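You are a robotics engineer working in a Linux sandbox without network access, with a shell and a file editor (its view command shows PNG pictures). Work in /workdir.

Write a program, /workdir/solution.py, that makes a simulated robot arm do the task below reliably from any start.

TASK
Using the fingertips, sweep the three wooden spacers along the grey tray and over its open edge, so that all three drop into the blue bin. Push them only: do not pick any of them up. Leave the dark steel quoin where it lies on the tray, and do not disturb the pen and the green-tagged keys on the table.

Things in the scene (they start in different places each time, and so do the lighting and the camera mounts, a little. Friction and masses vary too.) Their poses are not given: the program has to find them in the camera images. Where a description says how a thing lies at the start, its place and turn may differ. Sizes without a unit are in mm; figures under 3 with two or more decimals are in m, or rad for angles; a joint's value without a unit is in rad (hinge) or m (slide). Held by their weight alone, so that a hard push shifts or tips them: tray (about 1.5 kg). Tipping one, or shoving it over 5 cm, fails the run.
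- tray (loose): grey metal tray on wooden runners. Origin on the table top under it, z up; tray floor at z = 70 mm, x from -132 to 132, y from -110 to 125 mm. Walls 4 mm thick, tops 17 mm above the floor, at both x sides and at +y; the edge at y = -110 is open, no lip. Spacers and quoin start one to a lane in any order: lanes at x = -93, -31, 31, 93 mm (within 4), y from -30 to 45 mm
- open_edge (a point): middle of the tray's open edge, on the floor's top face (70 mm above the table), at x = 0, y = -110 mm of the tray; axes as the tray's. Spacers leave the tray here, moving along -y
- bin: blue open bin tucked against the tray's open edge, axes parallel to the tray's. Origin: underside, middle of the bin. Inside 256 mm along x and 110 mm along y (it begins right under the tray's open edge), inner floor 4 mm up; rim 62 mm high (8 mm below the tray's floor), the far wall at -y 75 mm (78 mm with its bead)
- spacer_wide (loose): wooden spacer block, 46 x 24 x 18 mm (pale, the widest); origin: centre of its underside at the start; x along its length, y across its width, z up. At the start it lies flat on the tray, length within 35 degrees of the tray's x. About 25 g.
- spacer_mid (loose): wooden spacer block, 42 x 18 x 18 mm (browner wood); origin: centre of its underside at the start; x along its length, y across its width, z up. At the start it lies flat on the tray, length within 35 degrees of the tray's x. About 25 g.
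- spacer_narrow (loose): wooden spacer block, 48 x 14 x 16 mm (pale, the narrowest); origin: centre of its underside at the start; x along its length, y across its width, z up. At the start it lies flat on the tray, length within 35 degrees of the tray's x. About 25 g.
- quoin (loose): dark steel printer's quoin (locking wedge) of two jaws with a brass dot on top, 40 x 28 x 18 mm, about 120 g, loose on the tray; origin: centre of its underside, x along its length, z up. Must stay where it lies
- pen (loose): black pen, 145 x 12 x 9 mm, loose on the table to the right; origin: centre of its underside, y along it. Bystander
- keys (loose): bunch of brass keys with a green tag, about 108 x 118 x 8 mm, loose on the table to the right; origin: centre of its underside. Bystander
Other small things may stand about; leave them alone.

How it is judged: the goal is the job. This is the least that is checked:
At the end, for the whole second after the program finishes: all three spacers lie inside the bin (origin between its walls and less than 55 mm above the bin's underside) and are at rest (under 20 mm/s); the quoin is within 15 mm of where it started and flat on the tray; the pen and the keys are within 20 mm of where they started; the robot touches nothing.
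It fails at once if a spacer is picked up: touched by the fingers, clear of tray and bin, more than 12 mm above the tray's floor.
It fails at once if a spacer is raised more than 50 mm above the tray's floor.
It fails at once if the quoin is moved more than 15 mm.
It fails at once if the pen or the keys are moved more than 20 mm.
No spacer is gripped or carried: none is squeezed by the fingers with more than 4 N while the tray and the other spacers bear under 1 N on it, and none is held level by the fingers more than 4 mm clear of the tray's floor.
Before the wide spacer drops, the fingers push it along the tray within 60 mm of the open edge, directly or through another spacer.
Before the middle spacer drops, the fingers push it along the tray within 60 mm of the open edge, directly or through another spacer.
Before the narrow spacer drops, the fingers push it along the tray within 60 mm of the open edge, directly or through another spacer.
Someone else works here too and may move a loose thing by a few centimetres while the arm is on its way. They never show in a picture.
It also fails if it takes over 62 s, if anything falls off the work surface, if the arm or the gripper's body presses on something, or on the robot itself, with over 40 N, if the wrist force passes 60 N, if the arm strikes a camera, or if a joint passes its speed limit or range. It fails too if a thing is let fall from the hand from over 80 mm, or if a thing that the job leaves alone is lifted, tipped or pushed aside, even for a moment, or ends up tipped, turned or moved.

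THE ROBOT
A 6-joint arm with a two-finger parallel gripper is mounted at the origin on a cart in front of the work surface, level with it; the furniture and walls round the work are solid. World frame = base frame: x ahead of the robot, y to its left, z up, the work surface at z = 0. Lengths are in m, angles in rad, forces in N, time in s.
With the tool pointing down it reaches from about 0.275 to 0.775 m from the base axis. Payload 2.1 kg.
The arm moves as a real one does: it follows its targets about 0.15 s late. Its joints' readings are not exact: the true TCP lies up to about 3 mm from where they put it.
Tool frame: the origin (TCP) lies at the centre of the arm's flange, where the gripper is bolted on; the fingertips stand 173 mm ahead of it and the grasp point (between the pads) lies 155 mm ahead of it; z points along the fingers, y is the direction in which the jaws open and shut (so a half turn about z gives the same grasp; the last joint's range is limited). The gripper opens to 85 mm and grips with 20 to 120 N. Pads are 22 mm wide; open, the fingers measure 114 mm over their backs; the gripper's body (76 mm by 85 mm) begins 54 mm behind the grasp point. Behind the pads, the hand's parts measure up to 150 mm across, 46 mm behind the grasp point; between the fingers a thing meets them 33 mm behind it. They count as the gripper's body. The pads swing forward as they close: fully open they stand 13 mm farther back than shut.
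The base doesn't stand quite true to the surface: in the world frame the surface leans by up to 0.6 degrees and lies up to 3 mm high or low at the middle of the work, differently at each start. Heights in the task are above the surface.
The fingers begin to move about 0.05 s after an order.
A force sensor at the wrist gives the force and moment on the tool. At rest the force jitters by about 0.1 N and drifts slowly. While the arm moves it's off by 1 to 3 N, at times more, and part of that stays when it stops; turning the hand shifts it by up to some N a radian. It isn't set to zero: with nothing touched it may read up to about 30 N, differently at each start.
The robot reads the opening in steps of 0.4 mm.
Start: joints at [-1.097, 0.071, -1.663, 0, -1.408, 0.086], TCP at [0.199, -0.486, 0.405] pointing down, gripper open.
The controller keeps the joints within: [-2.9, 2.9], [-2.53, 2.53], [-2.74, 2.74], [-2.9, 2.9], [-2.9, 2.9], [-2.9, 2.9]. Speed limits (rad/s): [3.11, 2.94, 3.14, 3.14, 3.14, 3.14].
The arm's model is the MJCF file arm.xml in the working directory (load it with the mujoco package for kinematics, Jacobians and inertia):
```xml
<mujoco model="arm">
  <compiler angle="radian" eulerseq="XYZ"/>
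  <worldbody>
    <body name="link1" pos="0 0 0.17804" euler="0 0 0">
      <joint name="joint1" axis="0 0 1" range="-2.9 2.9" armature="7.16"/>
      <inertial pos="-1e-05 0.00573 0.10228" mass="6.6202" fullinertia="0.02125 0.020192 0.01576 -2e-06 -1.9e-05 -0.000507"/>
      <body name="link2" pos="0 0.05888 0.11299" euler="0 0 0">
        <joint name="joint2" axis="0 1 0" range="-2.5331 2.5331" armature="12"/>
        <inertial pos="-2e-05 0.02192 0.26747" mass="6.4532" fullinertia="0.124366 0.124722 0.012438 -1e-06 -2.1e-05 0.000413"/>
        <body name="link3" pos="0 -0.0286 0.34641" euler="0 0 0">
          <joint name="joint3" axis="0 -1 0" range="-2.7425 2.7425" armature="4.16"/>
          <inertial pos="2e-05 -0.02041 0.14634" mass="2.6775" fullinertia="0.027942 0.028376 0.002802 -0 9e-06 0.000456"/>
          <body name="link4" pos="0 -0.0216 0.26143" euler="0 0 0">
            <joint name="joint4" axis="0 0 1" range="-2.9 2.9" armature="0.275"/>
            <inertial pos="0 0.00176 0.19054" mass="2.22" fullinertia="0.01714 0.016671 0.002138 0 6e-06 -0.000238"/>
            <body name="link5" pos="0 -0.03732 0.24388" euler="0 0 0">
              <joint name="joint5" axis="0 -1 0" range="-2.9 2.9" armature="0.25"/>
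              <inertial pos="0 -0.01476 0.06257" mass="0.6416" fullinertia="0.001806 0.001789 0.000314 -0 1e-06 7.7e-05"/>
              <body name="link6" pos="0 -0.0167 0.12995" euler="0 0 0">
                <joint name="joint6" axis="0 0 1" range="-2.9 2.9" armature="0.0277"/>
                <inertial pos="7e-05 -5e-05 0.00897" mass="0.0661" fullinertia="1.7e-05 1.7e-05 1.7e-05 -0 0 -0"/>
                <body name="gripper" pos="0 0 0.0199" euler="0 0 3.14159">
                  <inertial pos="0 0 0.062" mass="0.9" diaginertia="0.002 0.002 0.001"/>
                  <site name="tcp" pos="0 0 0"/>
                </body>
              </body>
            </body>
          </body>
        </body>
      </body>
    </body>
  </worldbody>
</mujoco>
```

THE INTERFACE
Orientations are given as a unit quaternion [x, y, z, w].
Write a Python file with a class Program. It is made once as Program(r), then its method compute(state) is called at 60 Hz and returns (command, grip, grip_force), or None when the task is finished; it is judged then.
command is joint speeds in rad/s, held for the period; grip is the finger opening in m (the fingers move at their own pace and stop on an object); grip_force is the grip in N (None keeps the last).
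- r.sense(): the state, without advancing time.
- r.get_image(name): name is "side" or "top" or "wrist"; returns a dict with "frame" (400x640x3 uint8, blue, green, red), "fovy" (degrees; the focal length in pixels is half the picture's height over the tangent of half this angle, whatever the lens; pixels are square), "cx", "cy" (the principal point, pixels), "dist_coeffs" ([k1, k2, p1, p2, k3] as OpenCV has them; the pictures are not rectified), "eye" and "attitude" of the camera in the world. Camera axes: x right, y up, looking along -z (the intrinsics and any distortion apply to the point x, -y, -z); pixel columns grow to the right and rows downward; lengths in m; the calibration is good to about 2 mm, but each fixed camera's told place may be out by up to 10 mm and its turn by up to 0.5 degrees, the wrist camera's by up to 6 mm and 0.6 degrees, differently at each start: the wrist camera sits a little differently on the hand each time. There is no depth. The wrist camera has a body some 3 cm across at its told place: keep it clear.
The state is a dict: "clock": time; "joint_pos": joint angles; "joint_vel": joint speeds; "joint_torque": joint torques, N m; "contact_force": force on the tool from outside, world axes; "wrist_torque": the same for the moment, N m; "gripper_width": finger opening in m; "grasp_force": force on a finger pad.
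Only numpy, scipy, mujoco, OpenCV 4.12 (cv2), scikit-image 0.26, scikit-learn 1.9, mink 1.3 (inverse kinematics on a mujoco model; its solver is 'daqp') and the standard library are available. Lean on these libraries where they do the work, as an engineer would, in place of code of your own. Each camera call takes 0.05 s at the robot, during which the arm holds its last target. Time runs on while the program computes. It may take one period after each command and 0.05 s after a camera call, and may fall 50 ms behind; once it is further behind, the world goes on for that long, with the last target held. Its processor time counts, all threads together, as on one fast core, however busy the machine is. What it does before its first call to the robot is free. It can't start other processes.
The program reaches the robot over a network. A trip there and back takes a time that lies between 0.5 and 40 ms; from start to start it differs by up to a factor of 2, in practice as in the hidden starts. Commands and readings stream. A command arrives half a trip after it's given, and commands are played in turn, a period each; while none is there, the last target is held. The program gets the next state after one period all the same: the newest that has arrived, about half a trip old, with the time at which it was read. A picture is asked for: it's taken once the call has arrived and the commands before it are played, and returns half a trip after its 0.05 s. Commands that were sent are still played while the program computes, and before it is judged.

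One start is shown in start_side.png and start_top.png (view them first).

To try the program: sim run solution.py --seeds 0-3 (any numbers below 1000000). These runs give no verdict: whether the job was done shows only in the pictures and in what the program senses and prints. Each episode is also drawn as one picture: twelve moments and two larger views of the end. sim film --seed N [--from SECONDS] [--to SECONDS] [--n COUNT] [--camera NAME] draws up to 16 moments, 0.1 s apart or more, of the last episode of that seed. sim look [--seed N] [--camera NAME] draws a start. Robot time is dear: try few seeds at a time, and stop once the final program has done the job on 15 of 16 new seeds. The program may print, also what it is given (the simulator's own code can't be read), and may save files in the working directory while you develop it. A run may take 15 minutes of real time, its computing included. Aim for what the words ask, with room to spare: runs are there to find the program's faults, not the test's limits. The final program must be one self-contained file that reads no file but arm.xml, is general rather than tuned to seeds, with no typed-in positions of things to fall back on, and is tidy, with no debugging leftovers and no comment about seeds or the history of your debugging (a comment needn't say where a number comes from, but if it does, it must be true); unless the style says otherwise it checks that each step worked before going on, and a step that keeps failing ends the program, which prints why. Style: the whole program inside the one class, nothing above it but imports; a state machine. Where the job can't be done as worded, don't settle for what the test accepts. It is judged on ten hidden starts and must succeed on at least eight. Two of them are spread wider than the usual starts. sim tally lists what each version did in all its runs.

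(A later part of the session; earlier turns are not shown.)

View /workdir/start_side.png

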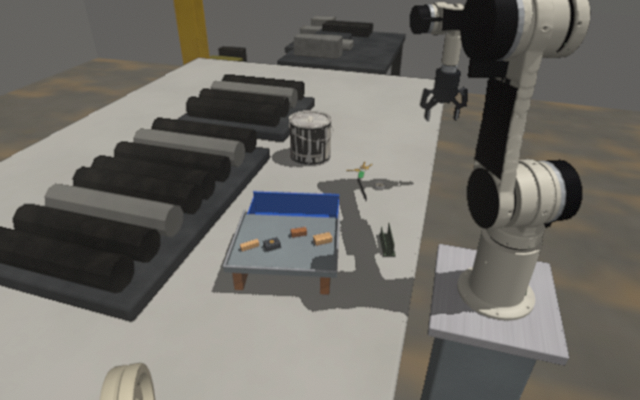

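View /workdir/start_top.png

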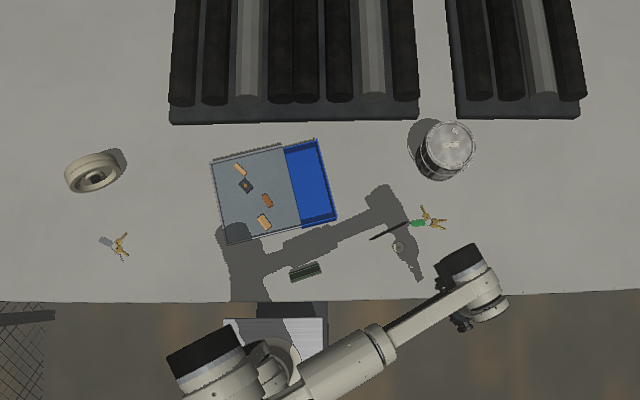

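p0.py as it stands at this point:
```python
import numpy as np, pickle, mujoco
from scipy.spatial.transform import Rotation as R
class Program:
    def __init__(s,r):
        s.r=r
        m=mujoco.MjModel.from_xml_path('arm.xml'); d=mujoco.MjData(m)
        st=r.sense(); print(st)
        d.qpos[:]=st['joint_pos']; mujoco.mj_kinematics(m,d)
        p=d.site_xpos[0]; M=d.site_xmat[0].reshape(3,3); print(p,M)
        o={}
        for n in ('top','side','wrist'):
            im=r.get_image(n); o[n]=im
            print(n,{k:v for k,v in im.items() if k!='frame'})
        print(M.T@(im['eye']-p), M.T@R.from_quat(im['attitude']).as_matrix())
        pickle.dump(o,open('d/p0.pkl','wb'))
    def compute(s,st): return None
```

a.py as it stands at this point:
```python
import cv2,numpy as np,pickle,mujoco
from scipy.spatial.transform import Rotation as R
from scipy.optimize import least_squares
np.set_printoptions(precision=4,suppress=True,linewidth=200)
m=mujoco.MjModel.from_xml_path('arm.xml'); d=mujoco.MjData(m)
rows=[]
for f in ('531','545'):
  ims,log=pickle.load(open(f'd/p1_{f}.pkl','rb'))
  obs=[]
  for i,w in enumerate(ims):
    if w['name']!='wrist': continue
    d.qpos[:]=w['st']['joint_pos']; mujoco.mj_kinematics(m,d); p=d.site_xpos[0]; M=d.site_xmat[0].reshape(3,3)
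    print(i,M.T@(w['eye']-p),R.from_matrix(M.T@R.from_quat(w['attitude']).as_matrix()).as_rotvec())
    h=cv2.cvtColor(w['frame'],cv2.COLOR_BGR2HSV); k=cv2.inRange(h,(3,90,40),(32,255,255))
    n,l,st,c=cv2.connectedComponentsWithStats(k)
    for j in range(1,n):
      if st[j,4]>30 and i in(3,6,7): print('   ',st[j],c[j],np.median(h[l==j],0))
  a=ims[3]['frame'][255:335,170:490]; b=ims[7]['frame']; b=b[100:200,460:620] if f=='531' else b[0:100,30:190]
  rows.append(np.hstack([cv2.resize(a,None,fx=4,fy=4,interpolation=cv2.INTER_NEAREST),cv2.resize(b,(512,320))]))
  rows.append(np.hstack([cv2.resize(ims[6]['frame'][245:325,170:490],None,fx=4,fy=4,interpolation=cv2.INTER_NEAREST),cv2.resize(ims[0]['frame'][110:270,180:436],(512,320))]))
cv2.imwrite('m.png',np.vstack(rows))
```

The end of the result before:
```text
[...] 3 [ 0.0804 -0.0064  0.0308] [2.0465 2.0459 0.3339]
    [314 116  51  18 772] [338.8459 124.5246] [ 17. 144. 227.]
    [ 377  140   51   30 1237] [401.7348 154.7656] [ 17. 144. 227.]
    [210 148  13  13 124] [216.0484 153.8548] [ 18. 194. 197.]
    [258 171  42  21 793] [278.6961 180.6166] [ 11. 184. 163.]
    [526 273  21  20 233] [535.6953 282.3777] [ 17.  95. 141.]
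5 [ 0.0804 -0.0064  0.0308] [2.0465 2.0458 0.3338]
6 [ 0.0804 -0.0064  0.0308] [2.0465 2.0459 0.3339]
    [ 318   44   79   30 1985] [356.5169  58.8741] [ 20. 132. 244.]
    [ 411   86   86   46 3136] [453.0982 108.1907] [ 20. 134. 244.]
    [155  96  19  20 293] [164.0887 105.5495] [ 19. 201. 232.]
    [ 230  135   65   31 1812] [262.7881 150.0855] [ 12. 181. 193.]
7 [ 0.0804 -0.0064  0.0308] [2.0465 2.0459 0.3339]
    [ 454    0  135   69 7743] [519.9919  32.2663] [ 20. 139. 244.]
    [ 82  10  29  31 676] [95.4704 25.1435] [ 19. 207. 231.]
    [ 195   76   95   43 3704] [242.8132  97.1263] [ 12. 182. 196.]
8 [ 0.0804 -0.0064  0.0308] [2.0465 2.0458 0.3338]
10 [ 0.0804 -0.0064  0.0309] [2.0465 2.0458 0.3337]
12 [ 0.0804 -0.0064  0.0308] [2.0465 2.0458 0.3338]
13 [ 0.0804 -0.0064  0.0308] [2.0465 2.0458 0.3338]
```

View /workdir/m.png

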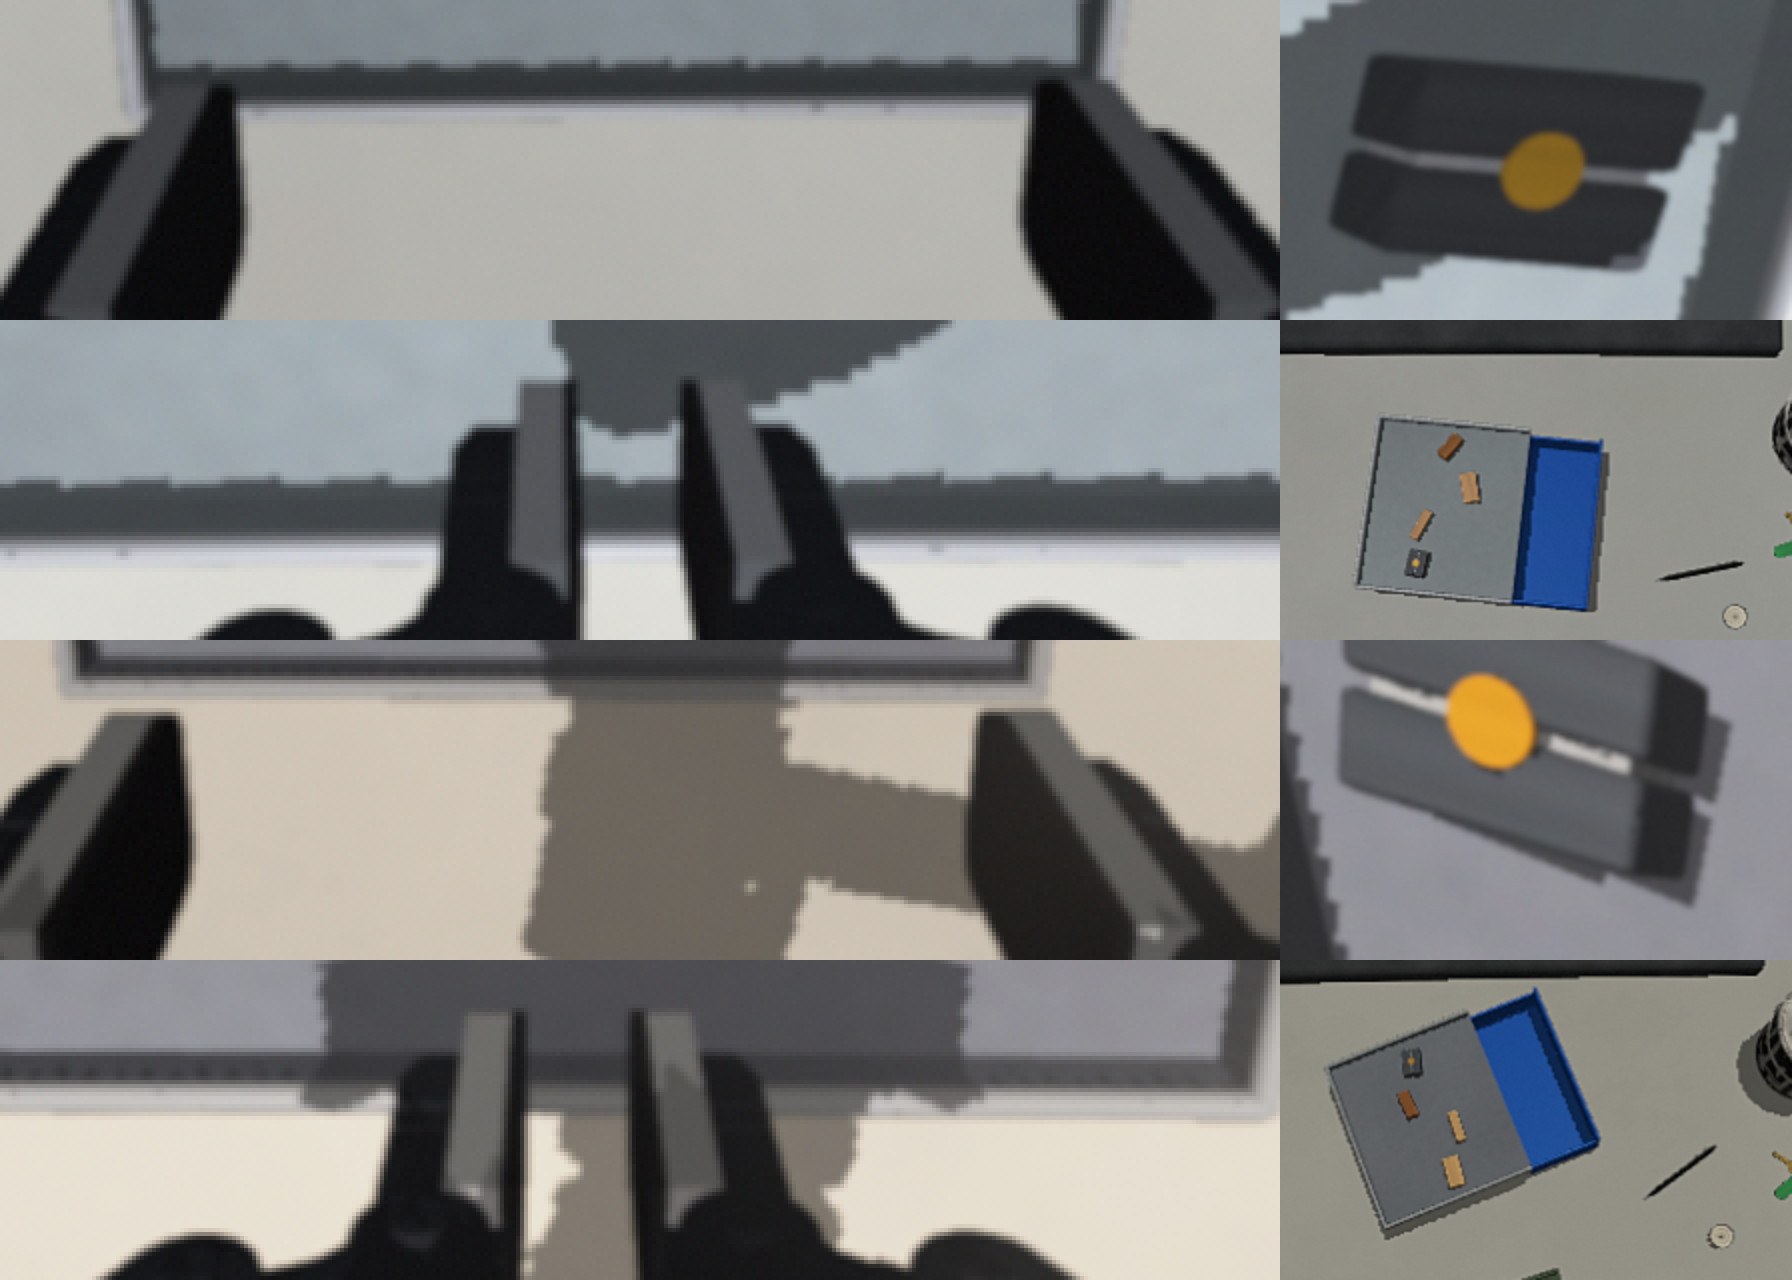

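```bash
cd /workdir; cat > solution.py <<'E'
import cv2
import mujoco
import numpy as np
from scipy.spatial.transform import Rotation
from sklearn.mixture import GaussianMixture


class Program:
    """Sweeps the wooden spacers off the tray into the bin, one stroke at a time.

    A state machine: each state is a generator that yields joint speeds and returns the next state.

        locate -> calibrate -> survey -> hover -> land -> push -> lift -> survey ... -> verify

    Planning is done in the tray's frame. A heading h means pushing along (sin h, -cos h), so 0 is
    straight at the open edge. A block is a rectangle (x, y, heading, length, width) whose length
    lies across its heading. The hand pushes with the narrow sides of both pads, the wrist camera
    leading, so that the spacer stays in view.
    """

    DT = 1 / 60
    TIME_LIMIT = 59.0
    MAX_SETBACKS = 5

    # Tray, bin and parts
    FLOOR_HEIGHT = 0.070
    EDGE_Y, BACK_Y, WALL_X = -0.110, 0.125, 0.132
    BIN_Y, BIN_SIZE, RIM_DEPTH = -0.165, (0.256, 0.110), 0.008
    WALLS = np.array([[0.152, 0.01, 0, 0.04, 0.24], [-0.152, 0.01, 0, 0.04, 0.24],
                      [0, 0.145, 0, 0.34, 0.04],
                      [0.148, -0.165, 0, 0.04, 0.11], [-0.148, -0.165, 0, 0.04, 0.11]])
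    SPACER_SIZES = np.array([[0.046, 0.024], [0.042, 0.018], [0.048, 0.014]])
    SPACER_HEIGHT = 0.017
    QUOIN_SIZE, QUOIN_HEIGHT = (0.040, 0.028), 0.018

    # Hand
    TIP, TIP_OPEN, FULL_OPENING = 0.173, 0.160, 0.085
    PAD_WIDTH, PAD_THICKNESS, FINGER_THICKNESS = 0.022, 0.0065, 0.0145
    TIP_FRONT = 0.006           # how far ahead of the tool axis the fingertip's outline appears
    PUSH_OPENING = 0.016
    GRIP_FORCE = 20.0
    WRIST_RANGE = 2.8

    # Fingertip heights above the tray's floor
    SURVEY_HEIGHT, HOVER_HEIGHT, CLEAR_HEIGHT, PUSH_HEIGHT = 0.21, 0.08, 0.03, 0.005

    # Strokes
    STEP = 0.003
    PUSH_SPEED = 0.065
    CURVATURE = 11.0            # rad/m at which a spacer still follows the pads
    SIDE_SLIP = np.radians(15)
    GYRATION = 0.022            # lever arm of the floor's friction on a spacer

    # Plan views: 1 mm pixels, centred on the tray's origin
    PIXEL, HALF_VIEW = 0.001, 240

    def __init__(self, r):
        self.robot = r
        self.model = mujoco.MjModel.from_xml_path("arm.xml")
        self.data = mujoco.MjData(self.model)
        cv2.setNumThreads(1)
        self.state = r.sense()
        self.q = np.array(self.state["joint_pos"])
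        position, axes = self.forward(self.q)
        self.pose = np.r_[position + self.TIP * axes[:, 2], np.arctan2(axes[1, 0], axes[0, 0])]
        self.opening = self.FULL_OPENING
        self.origin, self.yaw, self.floor = None, None, self.FLOOR_HEIGHT
        self.floor_touched = False
        self.eye_error = None
        self.finger_pixel = None
        self.spacers, self.quoin = [], None
        self.stroke, self.progress = None, 0
        self.setbacks = {}
        self.activity = self.locate()

    def compute(self, state):
        self.state = state
        if state["clock"] > self.TIME_LIMIT:
            return self.stop("out of time")
        while True:
            try:
                return next(self.activity), self.opening, self.GRIP_FORCE
            except StopIteration as finished:
                if finished.value is None:
                    return None
                self.activity = finished.value()

    def stop(self, why):
        print(f"Stopped at {self.state['clock']:.1f} s: {why}.")

    def retry(self, why, next_state):
        """Notes a failed step and names the state to go on with, or none if it keeps failing."""
        self.setbacks[why] = self.setbacks.get(why, 0) + 1
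        if self.setbacks[why] >= self.MAX_SETBACKS:
            return self.stop(f"{why}, {self.MAX_SETBACKS} times over")
        print(f"Trying again at {self.state['clock']:.1f} s: {why}.")
        return next_state

    # ------------------------------------------------------------------ states

    def locate(self):
        """Finds the bin, and the tray beside it, roughly in the overhead picture."""
        yield from self.wait(self.DT)
        if not self.find_tray_roughly(self.robot.get_image("top")):
            return self.retry("the bin is not in the overhead picture", self.locate)
        return self.calibrate

    def calibrate(self):
        """Finds where the wrist camera sits, from the open fingertips seen against the bin."""
        self.opening = self.FULL_OPENING
        yield from self.move(self.hand_pose((0, self.BIN_Y - 0.05), 0, 0.10), settle=0.45)
        if not self.find_camera(self.robot.get_image("wrist")):
            return self.retry("the fingertips were not made out", self.survey)
        return self.survey

    def survey(self):
        """Looks over the whole tray and chooses the next stroke."""
        self.opening = self.PUSH_OPENING
        yield from self.move(self.hand_pose((0, 0), 0, self.SURVEY_HEIGHT))
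        view = self.wrist_view()
        if not self.find_tray(view):
            return self.retry("the open edge is not in view", self.survey)
        if self.eye_error is None:
            return self.calibrate
        self.spacers, self.quoin = self.find_spacers(view), self.find_quoin(view)
        if self.quoin is None:
            return self.retry("the quoin is not in view", self.survey)
        if not self.spacers:
            return self.verify
        self.stroke = self.plan(range(len(self.spacers)))
        if self.stroke is None:
            return self.retry("no stroke keeps clear of the quoin and the walls", self.survey)
        return self.hover

    def hover(self):
        """Takes a close look from above the landing place and plans the stroke afresh."""
        self.opening = self.stroke["opening"]
        yield from self.move(self.stroke_pose(0, self.HOVER_HEIGHT))
        landing = self.stroke["hand"][0]
        self.update_scene(self.wrist_view())
        index = self.match(self.stroke["spacer"][0], 0.015)
        self.stroke = None if index is None else self.plan([index])
        if self.stroke is None:
            return self.retry("the scene changed on the way", self.survey)
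        if np.linalg.norm(self.stroke["hand"][0, :2] - landing[:2]) > 0.03:
            return self.retry("the landing place changed", self.hover)
        return self.land

    def land(self):
        """Lowers the fingertips behind the spacer; the first time it feels for the floor."""
        self.opening = self.stroke["opening"]
        self.progress = 0
        yield from self.move(self.stroke_pose(0, self.CLEAR_HEIGHT), settle=0.25)
        if not self.on_course():
            return self.retry("the scene changed on the way", self.survey)
        unloaded = yield from self.mean_force()
        height = self.PUSH_HEIGHT if self.floor_touched else 0.011
        if (yield from self.lower(height, 0.025, unloaded)):
            return self.retry("the fingers came down on something", self.lift)
        if not self.floor_touched:
            if not (yield from self.lower(-0.010, 0.007, unloaded)):
                return self.retry("the tray's floor was not felt", self.lift)
            self.floor = self.forward(self.state["joint_pos"])[0][2] - self.TIP
            self.floor_touched = True
            yield from self.move(self.stroke_pose(0, self.PUSH_HEIGHT), settle=0.2)
        return self.push

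    def push(self):
        """Runs the stroke, watching the wrist force and the spacer."""
        unloaded = yield from self.mean_force()
        last = len(self.stroke["hand"]) - 1
        next_look, speed = 0, 0.0
        while self.progress < last:
            if self.progress >= next_look:
                next_look += 0.024 / self.STEP
                if not self.on_course():
                    return self.retry("the spacer strayed from its path", self.lift)
            if np.linalg.norm(self.state["contact_force"] - unloaded) > 6.0:
                return self.retry("the fingers met resistance", self.lift)
            speed = min(speed + 0.4 * self.DT, self.PUSH_SPEED)
            self.progress = min(self.progress + speed * self.DT / self.STEP, last)
            yield self.command(self.stroke_pose(self.progress, self.PUSH_HEIGHT))
        yield from self.wait(0.25)
        return self.lift

    def lift(self):
        """Backs off along the stroke, so as not to drag a spacer upwards, and rises."""
        back = max(self.progress - 0.006 / self.STEP, 0)
        if back < self.progress and self.stroke["spacer"][int(back), 1] > self.EDGE_Y:
            yield from self.move(self.stroke_pose(back, self.PUSH_HEIGHT), settle=0)
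        yield from self.move(np.r_[self.pose[:2], self.floor + self.CLEAR_HEIGHT, self.pose[3]],
                             settle=0)
        return self.survey

    def verify(self):
        """With the tray seen empty of spacers, looks for them in the bin."""
        yield from self.move(self.hand_pose((0, self.BIN_Y + 0.06), 0, 0.12))
        wood = self.is_wood(self.plan_view(self.wrist_view(), -0.05))
        x, y = self.view_grid()
        inside = (abs(x) < self.BIN_SIZE[0] / 2) & (abs(y - self.BIN_Y) < self.BIN_SIZE[1] / 2)
        if (wood & inside).sum() * self.PIXEL ** 2 < 0.75 * self.SPACER_SIZES.prod(axis=1).sum():
            return self.stop("the tray is clear, but not all three spacers show in the bin")
        print(f"Done at {self.state['clock']:.1f} s: the spacers are in the bin.")

    # ------------------------------------------------------------------ motion

    def forward(self, q):
        self.data.qpos[:] = q
        mujoco.mj_kinematics(self.model, self.data)
        return self.data.site("tcp").xpos.copy(), self.data.site("tcp").xmat.reshape(3, 3).copy()

    def command(self, pose):
        """Joint speeds that bring the target to a fingertip pose (x, y, z, yaw), pointing down."""
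        c, s = np.cos(pose[3]), np.sin(pose[3])
        wanted = np.array([[c, s, 0], [s, -c, 0], [0, 0, -1]])
        q, jacobian = self.q.copy(), np.zeros((6, 6))
        for _ in range(2):
            position, axes = self.forward(q)
            mujoco.mj_comPos(self.model, self.data)
            mujoco.mj_jacSite(self.model, self.data, jacobian[:3], jacobian[3:], 0)
            error = np.r_[pose[:3] + [0, 0, self.TIP] - position,
                          Rotation.from_matrix(wanted @ axes.T).as_rotvec()]
            q += np.linalg.solve(jacobian.T @ jacobian + 1e-6 * np.eye(6), jacobian.T @ error)
        q = np.clip(q, self.model.jnt_range[:, 0] + 0.03, self.model.jnt_range[:, 1] - 0.03)
        speeds = (q - self.q) / self.DT
        speeds /= max(1.0, abs(speeds).max() / 2.4)
        self.q += speeds * self.DT
        self.pose = np.array(pose)
        return speeds

    def wait(self, duration):
        for _ in range(round(duration / self.DT)):
            yield self.command(self.pose)

    def move(self, goal, settle=0.35):
        """A straight minimum-jerk move."""
        start = self.pose
        distance, turn = np.linalg.norm(goal[:3] - start[:3]), abs(goal[3] - start[3])
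        duration = max(0.2, 2.0 * np.sqrt(distance), distance / 0.25, turn / 1.1)
        for u in np.linspace(0, 1, int(duration / self.DT) + 1)[1:]:
            yield self.command(start + (goal - start) * u ** 3 * (10 - 15 * u + 6 * u * u))
        yield from self.wait(settle)

    def mean_force(self):
        readings = []
        for _ in range(5):
            yield self.command(self.pose)
            readings.append(self.state["contact_force"])
        return np.mean(readings, axis=0)

    def lower(self, height, speed, unloaded):
        """Goes straight down to a height above the floor; returns whether something was met."""
        rest = 0.0
        while rest < 0.2:
            if self.state["contact_force"][2] - unloaded[2] > 3.0:
                reached = self.forward(self.state["joint_pos"])[0][2] - self.TIP
                yield self.command(np.r_[self.pose[:2], reached, self.pose[3]])
                return True
            z = max(self.pose[2] - speed * self.DT, self.floor + height)
            rest += self.DT * (z >= self.pose[2])
            yield self.command(np.r_[self.pose[:2], z, self.pose[3]])
        return False

    def hand_pose(self, place, heading, height):
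        return np.r_[self.to_world(place), self.floor + height, self.yaw - np.pi / 2 + heading]

    def stroke_pose(self, progress, height):
        hand = self.stroke["hand"]
        x, y, heading = (np.interp(progress, np.arange(len(hand)), hand[:, i]) for i in range(3))
        return self.hand_pose((x, y), heading + self.stroke["half_turn"], height)

    def to_world(self, points):
        return self.origin + np.asarray(points) @ self.tray_axes().T

    def tray_axes(self):
        c, s = np.cos(self.yaw), np.sin(self.yaw)
        return np.array([[c, -s], [s, c]])

    # ------------------------------------------------------------------ vision

    def wrist_view(self):
        view = dict(self.robot.get_image("wrist"))
        if self.eye_error is not None:
            view["eye"] = view["eye"] + Rotation.from_quat(view["attitude"]).apply(self.eye_error)
        return view

    @staticmethod
    def optics(view):
        """The camera matrix, and the camera's axes in the world as OpenCV has them."""
        focal = view["frame"].shape[0] / 2 / np.tan(np.radians(view["fovy"]) / 2)
        matrix = np.array([[focal, 0, view["cx"]], [0, focal, view["cy"]], [0, 0, 1]])
        return matrix, Rotation.from_quat(view["attitude"]).as_matrix() * [1, -1, -1]

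    def rays(self, view, pixels):
        matrix, axes = self.optics(view)
        flat = cv2.undistortPoints(np.array(pixels, float).reshape(-1, 1, 2), matrix,
                                   np.asarray(view["dist_coeffs"]))[:, 0]
        return np.c_[flat, np.ones(len(flat))] @ axes.T

    def plan_view(self, view, height, frame=None):
        """The picture laid flat on the plane at a height above the tray's floor."""
        matrix, axes = self.optics(view)
        corner = np.r_[self.to_world([-self.HALF_VIEW * self.PIXEL] * 2), self.floor + height]
        plane = np.c_[np.vstack([self.tray_axes() * self.PIXEL, [0, 0]]), corner - view["eye"]]
        maps = cv2.initUndistortRectifyMap(matrix, np.asarray(view["dist_coeffs"]),
                                           np.linalg.inv(axes.T @ plane), np.eye(3),
                                           (2 * self.HALF_VIEW,) * 2, cv2.CV_32FC1)
        return cv2.remap(view["frame"] if frame is None else frame, *maps, cv2.INTER_LINEAR)

    def view_grid(self):
        ticks = self.to_tray(np.arange(2 * self.HALF_VIEW))
        return ticks[None, :], ticks[:, None]

    def to_tray(self, pixels):
        return (np.asarray(pixels, float) - self.HALF_VIEW) * self.PIXEL

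    def on_tray(self):
        x, y = self.view_grid()
        return (abs(x) < self.WALL_X + 0.004) & (y > self.EDGE_Y) & (y < self.BACK_Y + 0.004)

    @staticmethod
    def is_wood(image):
        """Orange, in light or shadow: wood, and also brass."""
        blue, red = image[..., 0].astype(np.float32), image[..., 2].astype(np.float32)
        return red - blue > np.maximum(0.17 * (red + blue), 16)

    @staticmethod
    def is_blue(image):
        blue, red = image[..., 0].astype(np.float32), image[..., 2].astype(np.float32)
        return blue - red > np.maximum(0.3 * (red + blue), 18)

    @staticmethod
    def blobs(mask, least):
        """Pixel lists (column, row) of a mask's connected regions, largest first."""
        count, labels, stats, _ = cv2.connectedComponentsWithStats(mask.astype(np.uint8))
        found = [np.argwhere(labels[y:y + h, x:x + w] == i)[:, ::-1] + [x, y]
                 for i, (x, y, w, h, area) in enumerate(stats) if i and area >= least]
        return sorted(found, key=len, reverse=True)

    @staticmethod
    def enclose(points):
        """The smallest block round some points."""
        centre, (length, width), angle = cv2.minAreaRect(np.float32(points))
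        if length < width:
            length, width, angle = width, length, angle + 90
        return np.array([*centre, np.radians((angle + 90) % 180 - 90), length, width])

    def find_tray_roughly(self, view):
        boxes = []
        for pixels in self.blobs(self.is_blue(view["frame"]), 300):
            rays = self.rays(view, pixels)
            reach = (self.floor - self.RIM_DEPTH - view["eye"][2]) / rays[:, 2:]
            boxes.append(self.enclose((view["eye"] + rays * reach)[:, :2]))
        box = min(boxes, key=lambda b: abs(b[3:] - self.BIN_SIZE).sum(), default=None)
        if box is None or abs(box[3:] - self.BIN_SIZE).max() > 0.06:
            return False

        def wood_on_tray(yaw):
            self.yaw = yaw
            self.origin = box[:2] - self.BIN_Y * self.tray_axes()[:, 1]
            wood = self.is_wood(self.plan_view(view, self.SPACER_HEIGHT)) & self.on_tray()
            return cv2.erode(wood.astype(np.uint8), np.ones((7, 7))).sum()

        return wood_on_tray(max(box[2], box[2] - np.copysign(np.pi, box[2]), key=wood_on_tray)) > 0

    def find_camera(self, view):
        """Solves for the eye that puts the fingertips' inner front corners where they are seen."""
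        blue = self.is_blue(view["frame"])
        if blue.sum() < 5000:
            return False
        outline = cv2.convexHull(np.int32(np.vstack(self.blobs(blue, 1)[:1])))
        opening = cv2.fillConvexPoly(np.zeros(blue.shape, np.uint8), outline, 1)
        notches = self.blobs((cv2.erode(opening, np.ones((7, 7))) > 0) & ~blue, 150)[:2]
        if len(notches) < 2:
            return False
        corners = []
        for pixels, inward in zip(sorted(notches, key=lambda p: p[:, 0].mean()), (1, -1)):
            top = np.sort(pixels[:, 1])[5]
            near_tip = pixels[abs(pixels[:, 1] - top - 3) <= 1, 0]
            if not len(near_tip):
                return False
            corners.append((inward * ((inward * near_tip).max() + 0.5), top - 0.5))
        position, axes = self.forward(self.state["joint_pos"])
        rays = self.rays(view, corners) @ axes
        slopes = rays[:, :2] / rays[:, 2:]
        depth = self.state["gripper_width"] / abs(slopes[1, 1] - slopes[0, 1])
        eye = np.array([self.TIP_FRONT, 0, self.TIP_OPEN]) - depth * np.r_[slopes.mean(axis=0), 1]
        error = position + axes @ eye - view["eye"]
        if np.linalg.norm(error) > 0.013:
            return False
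        self.eye_error = Rotation.from_quat(view["attitude"]).inv().apply(error)
        self.finger_pixel = np.mean(corners, axis=0)
        return True

    def find_tray(self, view):
        """Refines the tray's frame from the open edge and the bin's two sides."""
        regions = self.blobs(self.is_blue(self.plan_view(view, 0)), 2000)
        if not regions:
            return False
        pixels = regions[0]
        edge = self.to_tray([(column, pixels[pixels[:, 0] == column, 1].max() + 0.5)
                             for column in np.unique(pixels[:, 0])[12:-12:3]])
        dx, dy, x, y = cv2.fitLine(np.float32(edge * 1000), cv2.DIST_L1, 0, 0.01, 0.001).ravel()
        self.origin = self.to_world([0, (y - x * dy / dx) / 1000 - self.EDGE_Y])
        self.origin = self.to_world([0, self.EDGE_Y])
        self.yaw += np.arctan(dy / dx)
        self.origin = self.to_world([0, -self.EDGE_Y])

        rim = self.is_blue(self.plan_view(view, -self.RIM_DEPTH))
        _, y = self.view_grid()
        band = rim[abs(y[:, 0] - self.EDGE_Y + 0.010) < 0.005]
        sides = self.to_tray(np.flatnonzero(band.mean(axis=0) > 0.5))
        if not len(sides) or abs(np.ptp(sides) - self.BIN_SIZE[0]) > 0.025:
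            return False
        self.origin = self.to_world([(sides[0] + sides[-1]) / 2, 0])
        return True

    def hidden(self, view):
        """Plan-view mask of where a part would be out of the picture or behind the hand."""
        seen = np.full(view["frame"].shape[:2], 255, np.uint8)
        column, row = self.finger_pixel.astype(int)
        seen[row - 20:, column - 55:column + 55] = 0
        seen[row + 35:] = 0
        return self.plan_view(view, self.SPACER_HEIGHT, seen) < 255

    def find_spacers(self, view):
        """A footprint is what a silhouette covers on both the floor's plane and the top's."""
        footprints = (self.is_wood(self.plan_view(view, 0)) & self.on_tray()
                      & self.is_wood(self.plan_view(view, self.SPACER_HEIGHT)))
        footprints = cv2.morphologyEx(footprints.astype(np.uint8), cv2.MORPH_OPEN, np.ones((3, 3)))
        spacers = []
        for pixels in self.blobs(footprints, 300):
            parts = [pixels]
            if len(pixels) > 1400:
                labels = GaussianMixture(2 + (len(pixels) > 2350), random_state=0).fit_predict(pixels)
                parts = [pixels[labels == label] for label in np.unique(labels)]
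            spacers += [self.enclose(self.to_tray(part)) for part in parts]
        return spacers

    def find_quoin(self, view):
        """The brass dot gives its place, the bright slit between the dark jaws its heading."""
        top = self.plan_view(view, self.QUOIN_HEIGHT)
        grey = top.max(axis=2).astype(np.float32)
        headings = np.radians(np.arange(-90, 90, 2))[:, None]
        along = np.r_[-16:-7, 8:17]
        found = []
        for pixels in self.blobs(self.is_wood(top) & self.on_tray(), 50):
            if len(pixels) > 220 or self.enclose(pixels)[3] > 16:
                continue
            column, row = pixels.mean(axis=0)

            def line(across):
                x = column + along * np.cos(headings) - across * np.sin(headings)
                y = row + along * np.sin(headings) + across * np.cos(headings)
                return cv2.remap(grey, np.float32(x), np.float32(y), cv2.INTER_LINEAR).mean(axis=1)

            contrast = line(0) / (np.mean([line(a) for a in (-9, -5, 5, 9)], axis=0) + 1)
            best = contrast.argmax()
            found.append((contrast[best],
                          np.r_[self.to_tray([column, row]), headings[best], self.QUOIN_SIZE]))
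        return max(found, key=lambda f: f[0])[1] if found else None

    def update_scene(self, view):
        """Takes from a close view the parts wholly in it, and remembers the rest."""
        margin = cv2.distanceTransform(np.uint8(~self.hidden(view)), cv2.DIST_L2, 3) * self.PIXEL

        def in_view(block, least):
            box = (block[:2] / self.PIXEL + self.HALF_VIEW, block[3:] / self.PIXEL, np.degrees(block[2]))
            columns, rows = cv2.boxPoints(box).astype(int).T
            return margin[rows, columns].min() > least

        seen = [s for s in self.find_spacers(view) if in_view(s, 0.002)]
        self.spacers = seen + [s for s in self.spacers if not in_view(s, 0.008)
                               and all(np.linalg.norm(s[:2] - t[:2]) > 0.012 for t in seen)]
        quoin = self.find_quoin(view)
        if quoin is not None and in_view(quoin, 0.002):
            self.quoin = quoin

    def match(self, block, tolerance):
        """Index of the known spacer that lies where a block does, if any."""
        distances = [np.linalg.norm(s[:2] - block[:2]) for s in self.spacers]
        return int(np.argmin(distances)) if distances and min(distances) < tolerance else None

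    def on_course(self):
        """Checks in a fresh picture that the rest of the stroke will work as planned."""
        path = self.stroke["spacer"]
        now = int(self.progress)
        if self.stroke["half_turn"] or path[now, 1] < self.EDGE_Y + 0.025:
            return True
        view = self.wrist_view()
        self.spacers = self.find_spacers(view)
        index = self.match(path[max(now - 2, 0)], 0.018)
        if index is None:
            return False
        spacer = self.spacers[index]
        step = np.linalg.norm(path[:now + 1, :2] - spacer[:2], axis=1).argmin()
        shift = spacer[:2] - path[step, :2]
        twist = (spacer[2] - path[step, 2] + np.pi / 4) % (np.pi / 2) - np.pi / 4
        rest = path[step:] + np.r_[shift, 0, 0, 0]
        room = self.clearance(rest, self.quoin)
        return (np.linalg.norm(shift) < 0.009 and abs(twist) < 0.45
                and room.min() > min(0.001, room[0] - 0.001))

    # ------------------------------------------------------------------ planning

    @staticmethod
    def ahead(heading):
        return np.stack([np.sin(heading), -np.cos(heading)], axis=-1)

    @staticmethod
    def across(heading):
        return np.stack([np.cos(heading), np.sin(heading)], axis=-1)

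    @staticmethod
    def clearance(a, b):
        """The gap between blocks along their best separating axis; negative if they overlap."""
        dx, dy = b[..., 0] - a[..., 0], b[..., 1] - a[..., 1]
        c, s = abs(np.cos(a[..., 2] - b[..., 2])), abs(np.sin(a[..., 2] - b[..., 2]))
        gaps = []
        for p, q in ((a, b), (b, a)):
            cos, sin = np.cos(p[..., 2]), np.sin(p[..., 2])
            gaps.append(abs(dx * cos + dy * sin) - (p[..., 3] + c * q[..., 3] + s * q[..., 4]) / 2)
            gaps.append(abs(dy * cos - dx * sin) - (p[..., 4] + s * q[..., 3] + c * q[..., 4]) / 2)
        return np.max(gaps, axis=0)

    @staticmethod
    def faces(spacer):
        """The spacer as a block with each of its four sides in turn towards the fingers."""
        for k in range(4):
            heading = (spacer[2] + k * np.pi / 2 + np.pi) % (2 * np.pi) - np.pi
            yield np.r_[spacer[:2], heading, spacer[3:] if k % 2 == 0 else spacer[:2:-1]]

    def opening_for(self, block):
        return self.PUSH_OPENING if block[3] > 0.034 else 0.0

    def roll_out(self, block, skew, gap, steps, lane=None):
        """Predicts a batch of strokes on one face: (hand, spacer) blocks, step by step.

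        The hand lands `gap` behind the face, turned from it by `skew`, and steers the spacer to
        x = `lane`, or straight on if there is none. A skewed spacer pivots on a pad's corner
        until it lies flat on both pads.
        """
        opening = self.opening_for(block)
        span = opening / 2 + self.PAD_THICKNESS
        side, half = np.sign(skew), block[4] / 2
        turn = self.CURVATURE * self.STEP * span / (self.PUSH_OPENING / 2 + self.PAD_THICKNESS)
        facing = np.full(len(skew), block[2])
        heading = facing - skew
        pivot = (side * span)[:, None]
        front = (block[:2] - half * self.ahead(facing)
                 + pivot * (self.across(facing) - self.across(heading)))
        hand_size = np.tile([opening + 2 * self.FINGER_THICKNESS, self.PAD_WIDTH], (len(skew), 1))
        size = np.tile(block[3:], (len(skew), 1))
        hands, spacers = [], []
        for step in range(-4, steps):
            centre = (front + pivot * (self.across(heading) - self.across(facing))
                      + half * self.ahead(facing))
            behind = self.PAD_WIDTH / 2 + gap[:, None] * max(-step, 0) / 4
            hands.append(np.column_stack([front - behind * self.ahead(heading), heading, hand_size]))
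            spacers.append(np.column_stack([centre, facing, size]))
            if step < 0:
                continue
            aim = heading if lane is None else np.clip(np.arctan2(lane - centre[:, 0], 0.03), -0.7, 0.7)
            course = np.clip(aim, heading - self.SIDE_SLIP, heading + self.SIDE_SLIP)
            course = np.clip(course, facing - 0.5, facing + 0.5)
            lever = side * span * np.cos(facing - course) - half * np.sin(facing - course)
            facing = facing - lever * self.STEP / (self.GYRATION ** 2 + span ** 2 + half ** 2)
            heading = heading + np.clip(aim - heading, -turn, turn)
            facing = np.where(side * (facing - heading) > 0, facing, heading)
            front = front + self.STEP * self.ahead(course)
        return np.stack(hands, axis=1), np.stack(spacers, axis=1)

    def price(self, hands, spacers, others):
        """The cost of each stroke of a batch: infinite if it runs into something."""
        cost = np.zeros(len(hands))
        obstacles = ([(self.quoin, 10.0, 0.003, 0.003)] + [(s, 1.0, 0.001, -0.001) for s in others]
                     + [(wall, 1.0, 0.003, -0.001) for wall in self.WALLS])
        for block, weight, hand_gap, spacer_gap in obstacles:
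            by_hand, by_spacer = self.clearance(hands, block), self.clearance(spacers, block)
            cost += weight * (np.exp(-by_hand.clip(0) / 0.004).max(axis=1)
                              + np.exp(-by_spacer[:, 6:].clip(0) / 0.004).max(axis=1))
            cost += 3 * np.exp(-by_hand[:, 0].clip(0) / 0.003)
            blocked = ((by_hand[:, 0] < 0.003) | (by_hand.min(axis=1) < hand_gap)
                       | (by_spacer.min(axis=1) < np.minimum(spacer_gap, by_spacer[:, 0] - 0.001)))
            cost[blocked] = np.inf
        return cost

    def wrist_reaches(self, hands):
        places = self.to_world(hands[..., :2])
        joint = np.arctan2(places[..., 1], places[..., 0]) - (self.yaw - np.pi / 2 + hands[..., 2])
        return abs(joint).max(axis=-1) < self.WRIST_RANGE

    def best_sweep(self, spacer, others):
        """The cheapest stroke that takes a spacer over the open edge."""
        best = {"cost": np.inf}
        for block in self.faces(spacer):
            if abs(block[2]) > 1.25:
                continue
            opening = self.opening_for(block)
            shifts = np.array([0, 4, 8, 13, 20, 30, 45, 60]) / 1000
            skews = np.sign(block[2]) * np.array([-0.15, 0, 0.15, 0.3, 0.45] if opening else [0])
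            shift, skew, gap = (a.ravel() for a in np.meshgrid(np.r_[shifts, -shifts[1:]], skews,
                                                               [0.009, 0.004]))
            steps = int(1.3 * (block[1] - self.EDGE_Y + 0.04) / self.STEP)
            hands, spacers = self.roll_out(block, skew, gap, steps, block[0] + shift)
            over = hands[..., 1] < self.EDGE_Y + self.PAD_WIDTH / 2 - 0.004
            ends = over.argmax(axis=1)
            held = np.minimum(np.arange(hands.shape[1]), ends[:, None])[..., None]
            hands, spacers = (np.take_along_axis(a, held, axis=1) for a in (hands, spacers))
            cost = (self.price(hands, spacers, others) + 8 * abs(shift) + 0.8 * abs(skew)
                    + 0.5 * (gap < 0.005) + 2.0 * (opening == 0) + 0.3 * abs(block[2]))
            cost[~over.any(axis=1) | ~self.wrist_reaches(hands)] = np.inf
            i = cost.argmin()
            if cost[i] < best["cost"]:
                best = {"cost": cost[i], "hand": hands[i, :ends[i] + 1], "opening": opening,
                        "spacer": spacers[i, :ends[i] + 1], "half_turn": 0.0}
        return best

    def best_shove(self, spacer, others):
        """The cheapest short, straight stroke that leaves a spacer with a good sweep."""
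        best = {"cost": np.inf}
        for block in self.faces(spacer):
            for steps in (5, 9, 14, 20):
                hands, spacers = self.roll_out(block, np.zeros(2), np.array([0.008, 0.004]), steps)
                cost = self.price(hands, spacers, others) + [0, 0.5] + 3.0 + 0.02 * steps
                i = cost.argmin()
                if cost[i] >= best["cost"] or spacers[i, -1, 1] < self.EDGE_Y + 0.03:
                    continue
                total = cost[i] + self.best_sweep(spacers[i, -1], others)["cost"]
                if total < best["cost"]:
                    half_turn = 0.0 if self.wrist_reaches(hands[i]) else -np.copysign(np.pi, block[2])
                    best = {"cost": total, "hand": hands[i], "spacer": spacers[i],
                            "opening": self.opening_for(block), "half_turn": half_turn}
        return best

    def plan(self, indices):
        """The best stroke on one of the given spacers: a sweep or, if all are tight, a shove."""
        choices = [(self.spacers[i], self.spacers[:i] + self.spacers[i + 1:]) for i in indices]
        strokes = [self.best_sweep(*choice) for choice in choices]
        if min(s["cost"] for s in strokes) > 6.0:
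            strokes += [self.best_shove(*choice) for choice in choices]
        best = min(strokes, key=lambda s: s["cost"])
        return best if np.isfinite(best["cost"]) else None
E
cat > mkdbg.py <<'E'
# development wrapper: solution.py plus logging
src=open('solution.py').read().replace('class Program:','class Base:')
src+='''
import pickle
np.set_printoptions(precision=1,suppress=True,linewidth=200)
def F(b): return None if b is None else np.asarray(b)*[1e3,1e3,57.3,1e3,1e3]
class Program(Base):
    def __init__(s,r):
        s.rec=[]; s.last=None; s.fmax=0
        g=r.get_image
        class W:
            sense=staticmethod(r.sense)
            @staticmethod
            def get_image(n):
                v=g(n); s.rec.append(dict(v,name=n,state=s.last,t=s.state['clock'],q=s.state['joint_pos'],w=s.state['gripper_width'],origin=s.origin,yaw=s.yaw,floor=s.floor,err=s.eye_error,fp=s.finger_pixel,prog=s.progress,stroke=s.stroke)); return v
        super().__init__(W)
    def find_camera(s,v):
        ok=super().find_camera(v); print('cam',ok,None if not ok else s.eye_error*1e3,s.finger_pixel); return ok
    def plan(s,i):
        b=super().plan(i)
        print('%.1f'%s.state['clock'],s.last,'Q',F(s.quoin),'S',*[F(x) for x in s.spacers])
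        if b: print('     cost %.2f'%b['cost'],'hand',F(b['hand'][0])[:3],'end',F(b['spacer'][-1])[:3],'room %.1f'%(1e3*min(s.clearance(b['spacer'],s.quoin).min(),s.clearance(b['hand'],s.quoin).min())))
        return b
    def on_course(s):
        n=len(s.rec); ok=super().on_course()
        if len(s.rec)>n:
            p=s.stroke['spacer']; i=s.match(p[max(int(s.progress)-2,0)],.04)
            if i is not None:
                x=s.spacers[i]; k=np.linalg.norm(p[:int(s.progress)+1,:2]-x[:2],axis=1).argmin(); s.dev.append('(%.0f %.0f %.0f)'%tuple(F(x-p[k])[:3]))
        return ok
    dev=[]
    def compute(s,st):
        n=s.activity.__name__
        if n!=s.last:
            if s.dev and n not in('push',): print('     dev',*s.dev); s.dev=[]
            s.last=n
        o=super().compute(st)
        if o is None:
            print('origin',s.origin*1e3,'yaw %.1f floor %.1f'%(s.yaw*57.3,s.floor*1e3),'file %d'%(abs(s.rec[0]['eye'][0])*1e6))
            pickle.dump(s.rec,open('d/r%d.pkl'%(abs(s.rec[0]['eye'][0])*1e6),'wb'))
        return o
'''
open('dbg.py','w').write(src)
E
python mkdbg.py
cat > off.py <<'E'
import pickle,numpy as np,time,cv2
from dbg import Base,F
class Rb:
    def sense(s): return {'joint_pos':np.array([-1.097,.071,-1.663,0,-1.408,.086]),'clock':0}
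if __name__=='__main__':
  for f in ('531','545'):
    ims,log=pickle.load(open(f'd/p1_{f}.pkl','rb')); P=Base(Rb())
    print(P.find_tray_roughly(ims[0]),P.origin*1e3,P.yaw*57.3)
    print(P.find_tray(ims[5]),P.origin*1e3,P.yaw*57.3)
    print(P.find_tray(ims[5]),P.origin*1e3,P.yaw*57.3)
    P.finger_pixel=np.array([322,275])
    for i in (7,6,5):
        t=time.time();P.spacers=P.find_spacers(ims[i]);t1=time.time()-t;P.quoin=P.find_quoin(ims[i]);print(i,F(P.quoin),*[F(s) for s in P.spacers],t1)
    P.update_scene(ims[6]);print(*[F(s) for s in P.spacers])
    for i in range(3):
        t=time.time();b=P.best_sweep(P.spacers[i],P.spacers[:i]+P.spacers[i+1:]);print(b['cost'],F(b['hand'][0]),F(b['spacer'][-1]),time.time()-t)
E
python off.py
```

```text
True [530.9  33.6] -5.6303661871176995
True [524.2  42.8] -5.6303661871176995
True [523.1  43.1] -5.306641775550027
7 [-95.7  39.4  -6.   40.   28. ] [ 98.8   9.5 -34.4  43.   18.1] [-32.9  40.5 -22.5  48.5  14.1] [ 32.5 -20.    0.   47.   14. ] 0.005921840667724609
6 [-94.1  40.8  -6.   40.   28. ] [ 33.6 -28.   15.6  47.2  24.8] [ 98.3  11.4 -34.7  42.5  17.8] [-32.1  42.  -22.5  48.   13.3] 0.006829738616943359
5 [-92.4  42.1  -6.   40.   28. ] [ 34.5 -25.6  15.3  46.6  24. ] [ 98.2  13.3 -34.5  42.3  17.5] [-31.   43.4 -22.6  47.3  12.8] 0.006047487258911133
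[ 33.6 -28.   15.6  47.2  24.8] [ 98.3  11.4 -34.7  42.5  17.8] [-32.1  42.  -22.5  48.   13.3]
0.0893144448550014 [24.9  3.1 15.6 45.  22. ] [  33.3 -127.5    0.6   47.2   24.8] 0.015253543853759766
Traceback (most recent call last):
  File "/workdir/off.py", line 16, in <module>
    t=time.time();b=P.best_sweep(P.spacers[i],P.spacers[:i]+P.spacers[i+1:]);print(b['cost'],F(b['hand'][0]),F(b['spacer'][-1]),time.time()-t)
                                                                                               ~^^^^^^^^
KeyError: 'hand'
```

```bash
cd /workdir; python - <<'E'
s=open('solution.py').read()
def rep(a,b):
    global s
    assert s.count(a)==1,a
    s=s.replace(a,b)
rep('''cv2.DIST_L1, 0, 0.01, 0.001).ravel()
        self.origin = self.to_world([0, (y - x * dy / dx) / 1000 - self.EDGE_Y])
        self.origin = self.to_world([0, self.EDGE_Y])
        self.yaw += np.arctan(dy / dx)
        self.origin = self.to_world([0, -self.EDGE_Y])
''','''cv2.DIST_HUBER, 1, 0.01, 0.001).ravel()
        middle = self.to_world([0, (y - x * dy / dx) / 1000])
        self.yaw += float(np.arctan(dy / dx))
        self.origin = middle - self.EDGE_Y * self.tray_axes()[:, 1]
''')
a=s.index('    def opening_for'); b=s.index('        size = np.tile(block[3:]')
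s=s[:a]+'''    def openings_for(self, block):
        """Finger openings that suit a face, the steadiest first."""
        return (self.PUSH_OPENING, 0.006) if block[3] > 0.034 else (0.0,)

    def roll_out(self, block, opening, skew, offset, gap, steps, lane=None):
        """Predicts a batch of strokes on one face: (hand, spacer) blocks, step by step.

        The hand lands `gap` behind the face, `offset` from its middle and turned from it by
        `skew`, and steers the spacer to x = `lane`, or straight on if there is none. A skewed
        spacer pivots on a pad's corner until it lies flat on both pads.
        """
        span = opening / 2 + self.PAD_THICKNESS
        side, half = np.sign(skew), block[4] / 2
        turn = self.CURVATURE * self.STEP * span / (self.PUSH_OPENING / 2 + self.PAD_THICKNESS)
        facing = np.full(len(skew), block[2])
        heading = facing - skew
        on_hand, on_face = side * span, side * span + offset

        def front_to_centre():
            return (on_hand[:, None] * self.across(heading) - on_face[:, None] * self.across(facing)
                    + half * self.ahead(facing))

        front = block[:2] - front_to_centre()
        hand_size = np.tile([opening + 2 * self.FINGER_THICKNESS, self.PAD_WIDTH], (len(skew), 1))
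'''+s[b:]
rep('''            centre = (front + pivot * (self.across(heading) - self.across(facing))
                      + half * self.ahead(facing))
''','''            centre = front + front_to_centre()
''')
rep("lever = side * span * np.cos","lever = on_face * np.cos")
a=s.index('    def best_sweep'); b=s.index('            over = hands')
s=s[:a]+'''    def best_sweep(self, spacer, others, thorough=True):
        """The cheapest stroke that takes a spacer over the open edge."""
        best = {"cost": np.inf}
        shifts = np.array([0, 6, 13, 22, 35, 55]) / 1000
        grips = [(block, opening) for block in self.faces(spacer) if abs(block[2]) < 1.25
                 for opening in self.openings_for(block)[:2 if thorough else 1]]
        for block, opening in grips:
            wide = opening == self.PUSH_OPENING
            skews = np.sign(block[2]) * np.array([-0.15, 0, 0.15, 0.3, 0.45, 0.6])[:6 if wide else 4]
            shift, skew, offset, gap = (a.ravel() for a in np.meshgrid(
                np.r_[shifts, -shifts[1:]], skews if opening else [0.0],
                [0, -0.004, 0.004] if wide and thorough else [0.0],
                [0.009, 0.004] if thorough else [0.009]))
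            steps = int(1.2 * (block[1] - self.EDGE_Y + 0.04) / self.STEP)
            hands, spacers = self.roll_out(block, opening, skew, offset, gap, steps, block[0] + shift)
'''+s[b:]
rep('''+ 0.5 * (gap < 0.005) + 2.0 * (opening == 0) + 0.3 * abs(block[2]))''','''+ 100 * abs(offset) + 0.5 * (gap < 0.005) + 0.3 * abs(block[2])
                    + 120 * (self.PUSH_OPENING - opening))''')
rep('''            for steps in (5, 9, 14, 20):
                hands, spacers = self.roll_out(block, np.zeros(2), np.array([0.008, 0.004]), steps)
''','''            opening = self.openings_for(block)[0]
            for steps in (5, 9, 14, 20):
                hands, spacers = self.roll_out(block, opening, np.zeros(2), np.zeros(2),
                                               np.array([0.008, 0.004]), steps)
''')
rep("self.best_sweep(spacers[i, -1], others)[","self.best_sweep(spacers[i, -1], others, thorough=False)[")
rep('"opening": self.opening_for(block), "half','"opening": opening, "half')
open('solution.py','w').write(s)
E
python mkdbg.py; python off.py
```

```text
True [530.9  33.6] -5.6303661871176995
True [524.2  42.8] -5.6303661871176995
True [523.2  43.1] -5.315567302418579
7 [-95.7  39.4  -6.   40.   28. ] [ 98.8   9.5 -34.4  43.   18.1] [-33.   40.6 -22.5  48.6  14.1] [ 32.5 -20.    0.   47.   14. ] 0.006537437438964844
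6 [-94.1  40.8  -6.   40.   28. ] [ 33.6 -28.   15.3  47.2  24.8] [ 98.3  11.4 -34.7  42.5  17.8] [-32.1  42.  -22.5  48.   13.3] 0.007699728012084961
5 [-92.4  42.   -6.   40.   28. ] [ 34.4 -25.6  15.4  46.5  24. ] [ 98.1  13.4 -34.5  42.4  17.5] [-31.   43.4 -22.6  47.3  12.8] 0.0071315765380859375
[ 33.6 -28.   15.3  47.2  24.8] [ 98.3  11.4 -34.7  42.5  17.8] [-32.1  42.  -22.5  48.   13.3]
0.08793373049812189 [25.1  3.3 15.3 45.  22. ] [  33.4 -127.3    0.6   47.2   24.8] 0.04618024826049805
1.918569942801471 [102.7  49.1  -0.3  45.   22. ] [  92.5 -125.6   -0.6   42.5   17.8] 0.06800603866577148
0.3441268128045915 [-21.9  66.6 -22.5  45.   22. ] [ -32.1 -123.5   -0.1   48.    13.3] 0.08306550979614258
True [547.2  47.6] 21.161430720699716
True [556.7  45.6] 21.3302694247046
True [556.5  46.1] 21.3302694247046
7 [ 90.3  -2.5 -16.   40.   28. ] [-96.1  -0.6  -6.3  45.8  24.4] [29.6 26.7  2.3 41.5 18.2] 0.005968809127807617
6 [ 90.5  -1.5 -16.   40.   28. ] [-95.7   0.4  -6.3  45.6  24.7] [30.1 27.9  2.6 41.7 17.2] [-30.5 -29.6  -3.   47.6  14. ] 0.005832195281982422
5 [ 91.  -0. -16.  40.  28.] [-95.2   2.1  -6.6  45.4  24. ] [30.5 29.5  0.  41.  17. ] [-30.2 -28.   -3.2  48.1  14.1] 0.007534027099609375
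[-95.7   0.4  -6.3  45.6  24.7] [30.1 27.9  2.6 41.7 17.2] [-30.5 -29.6  -3.   47.6  14. ]
0.25481634920740337 [-92.1  32.6  -6.3  45.   22. ] [ -89.8 -128.5    0.2   45.6   24.7] 0.049906253814697266
0.381262038626041 [28.8 56.5  2.6 45.  22. ] [  24.1 -124.9   -0.1   41.7   17.2] 0.05861210823059082
0.06005602824422138 [-29.1  -2.6  -3.   45.   22. ] [ -30.5 -122.6   -0.1   47.6   14. ] 0.04386591911315918
```

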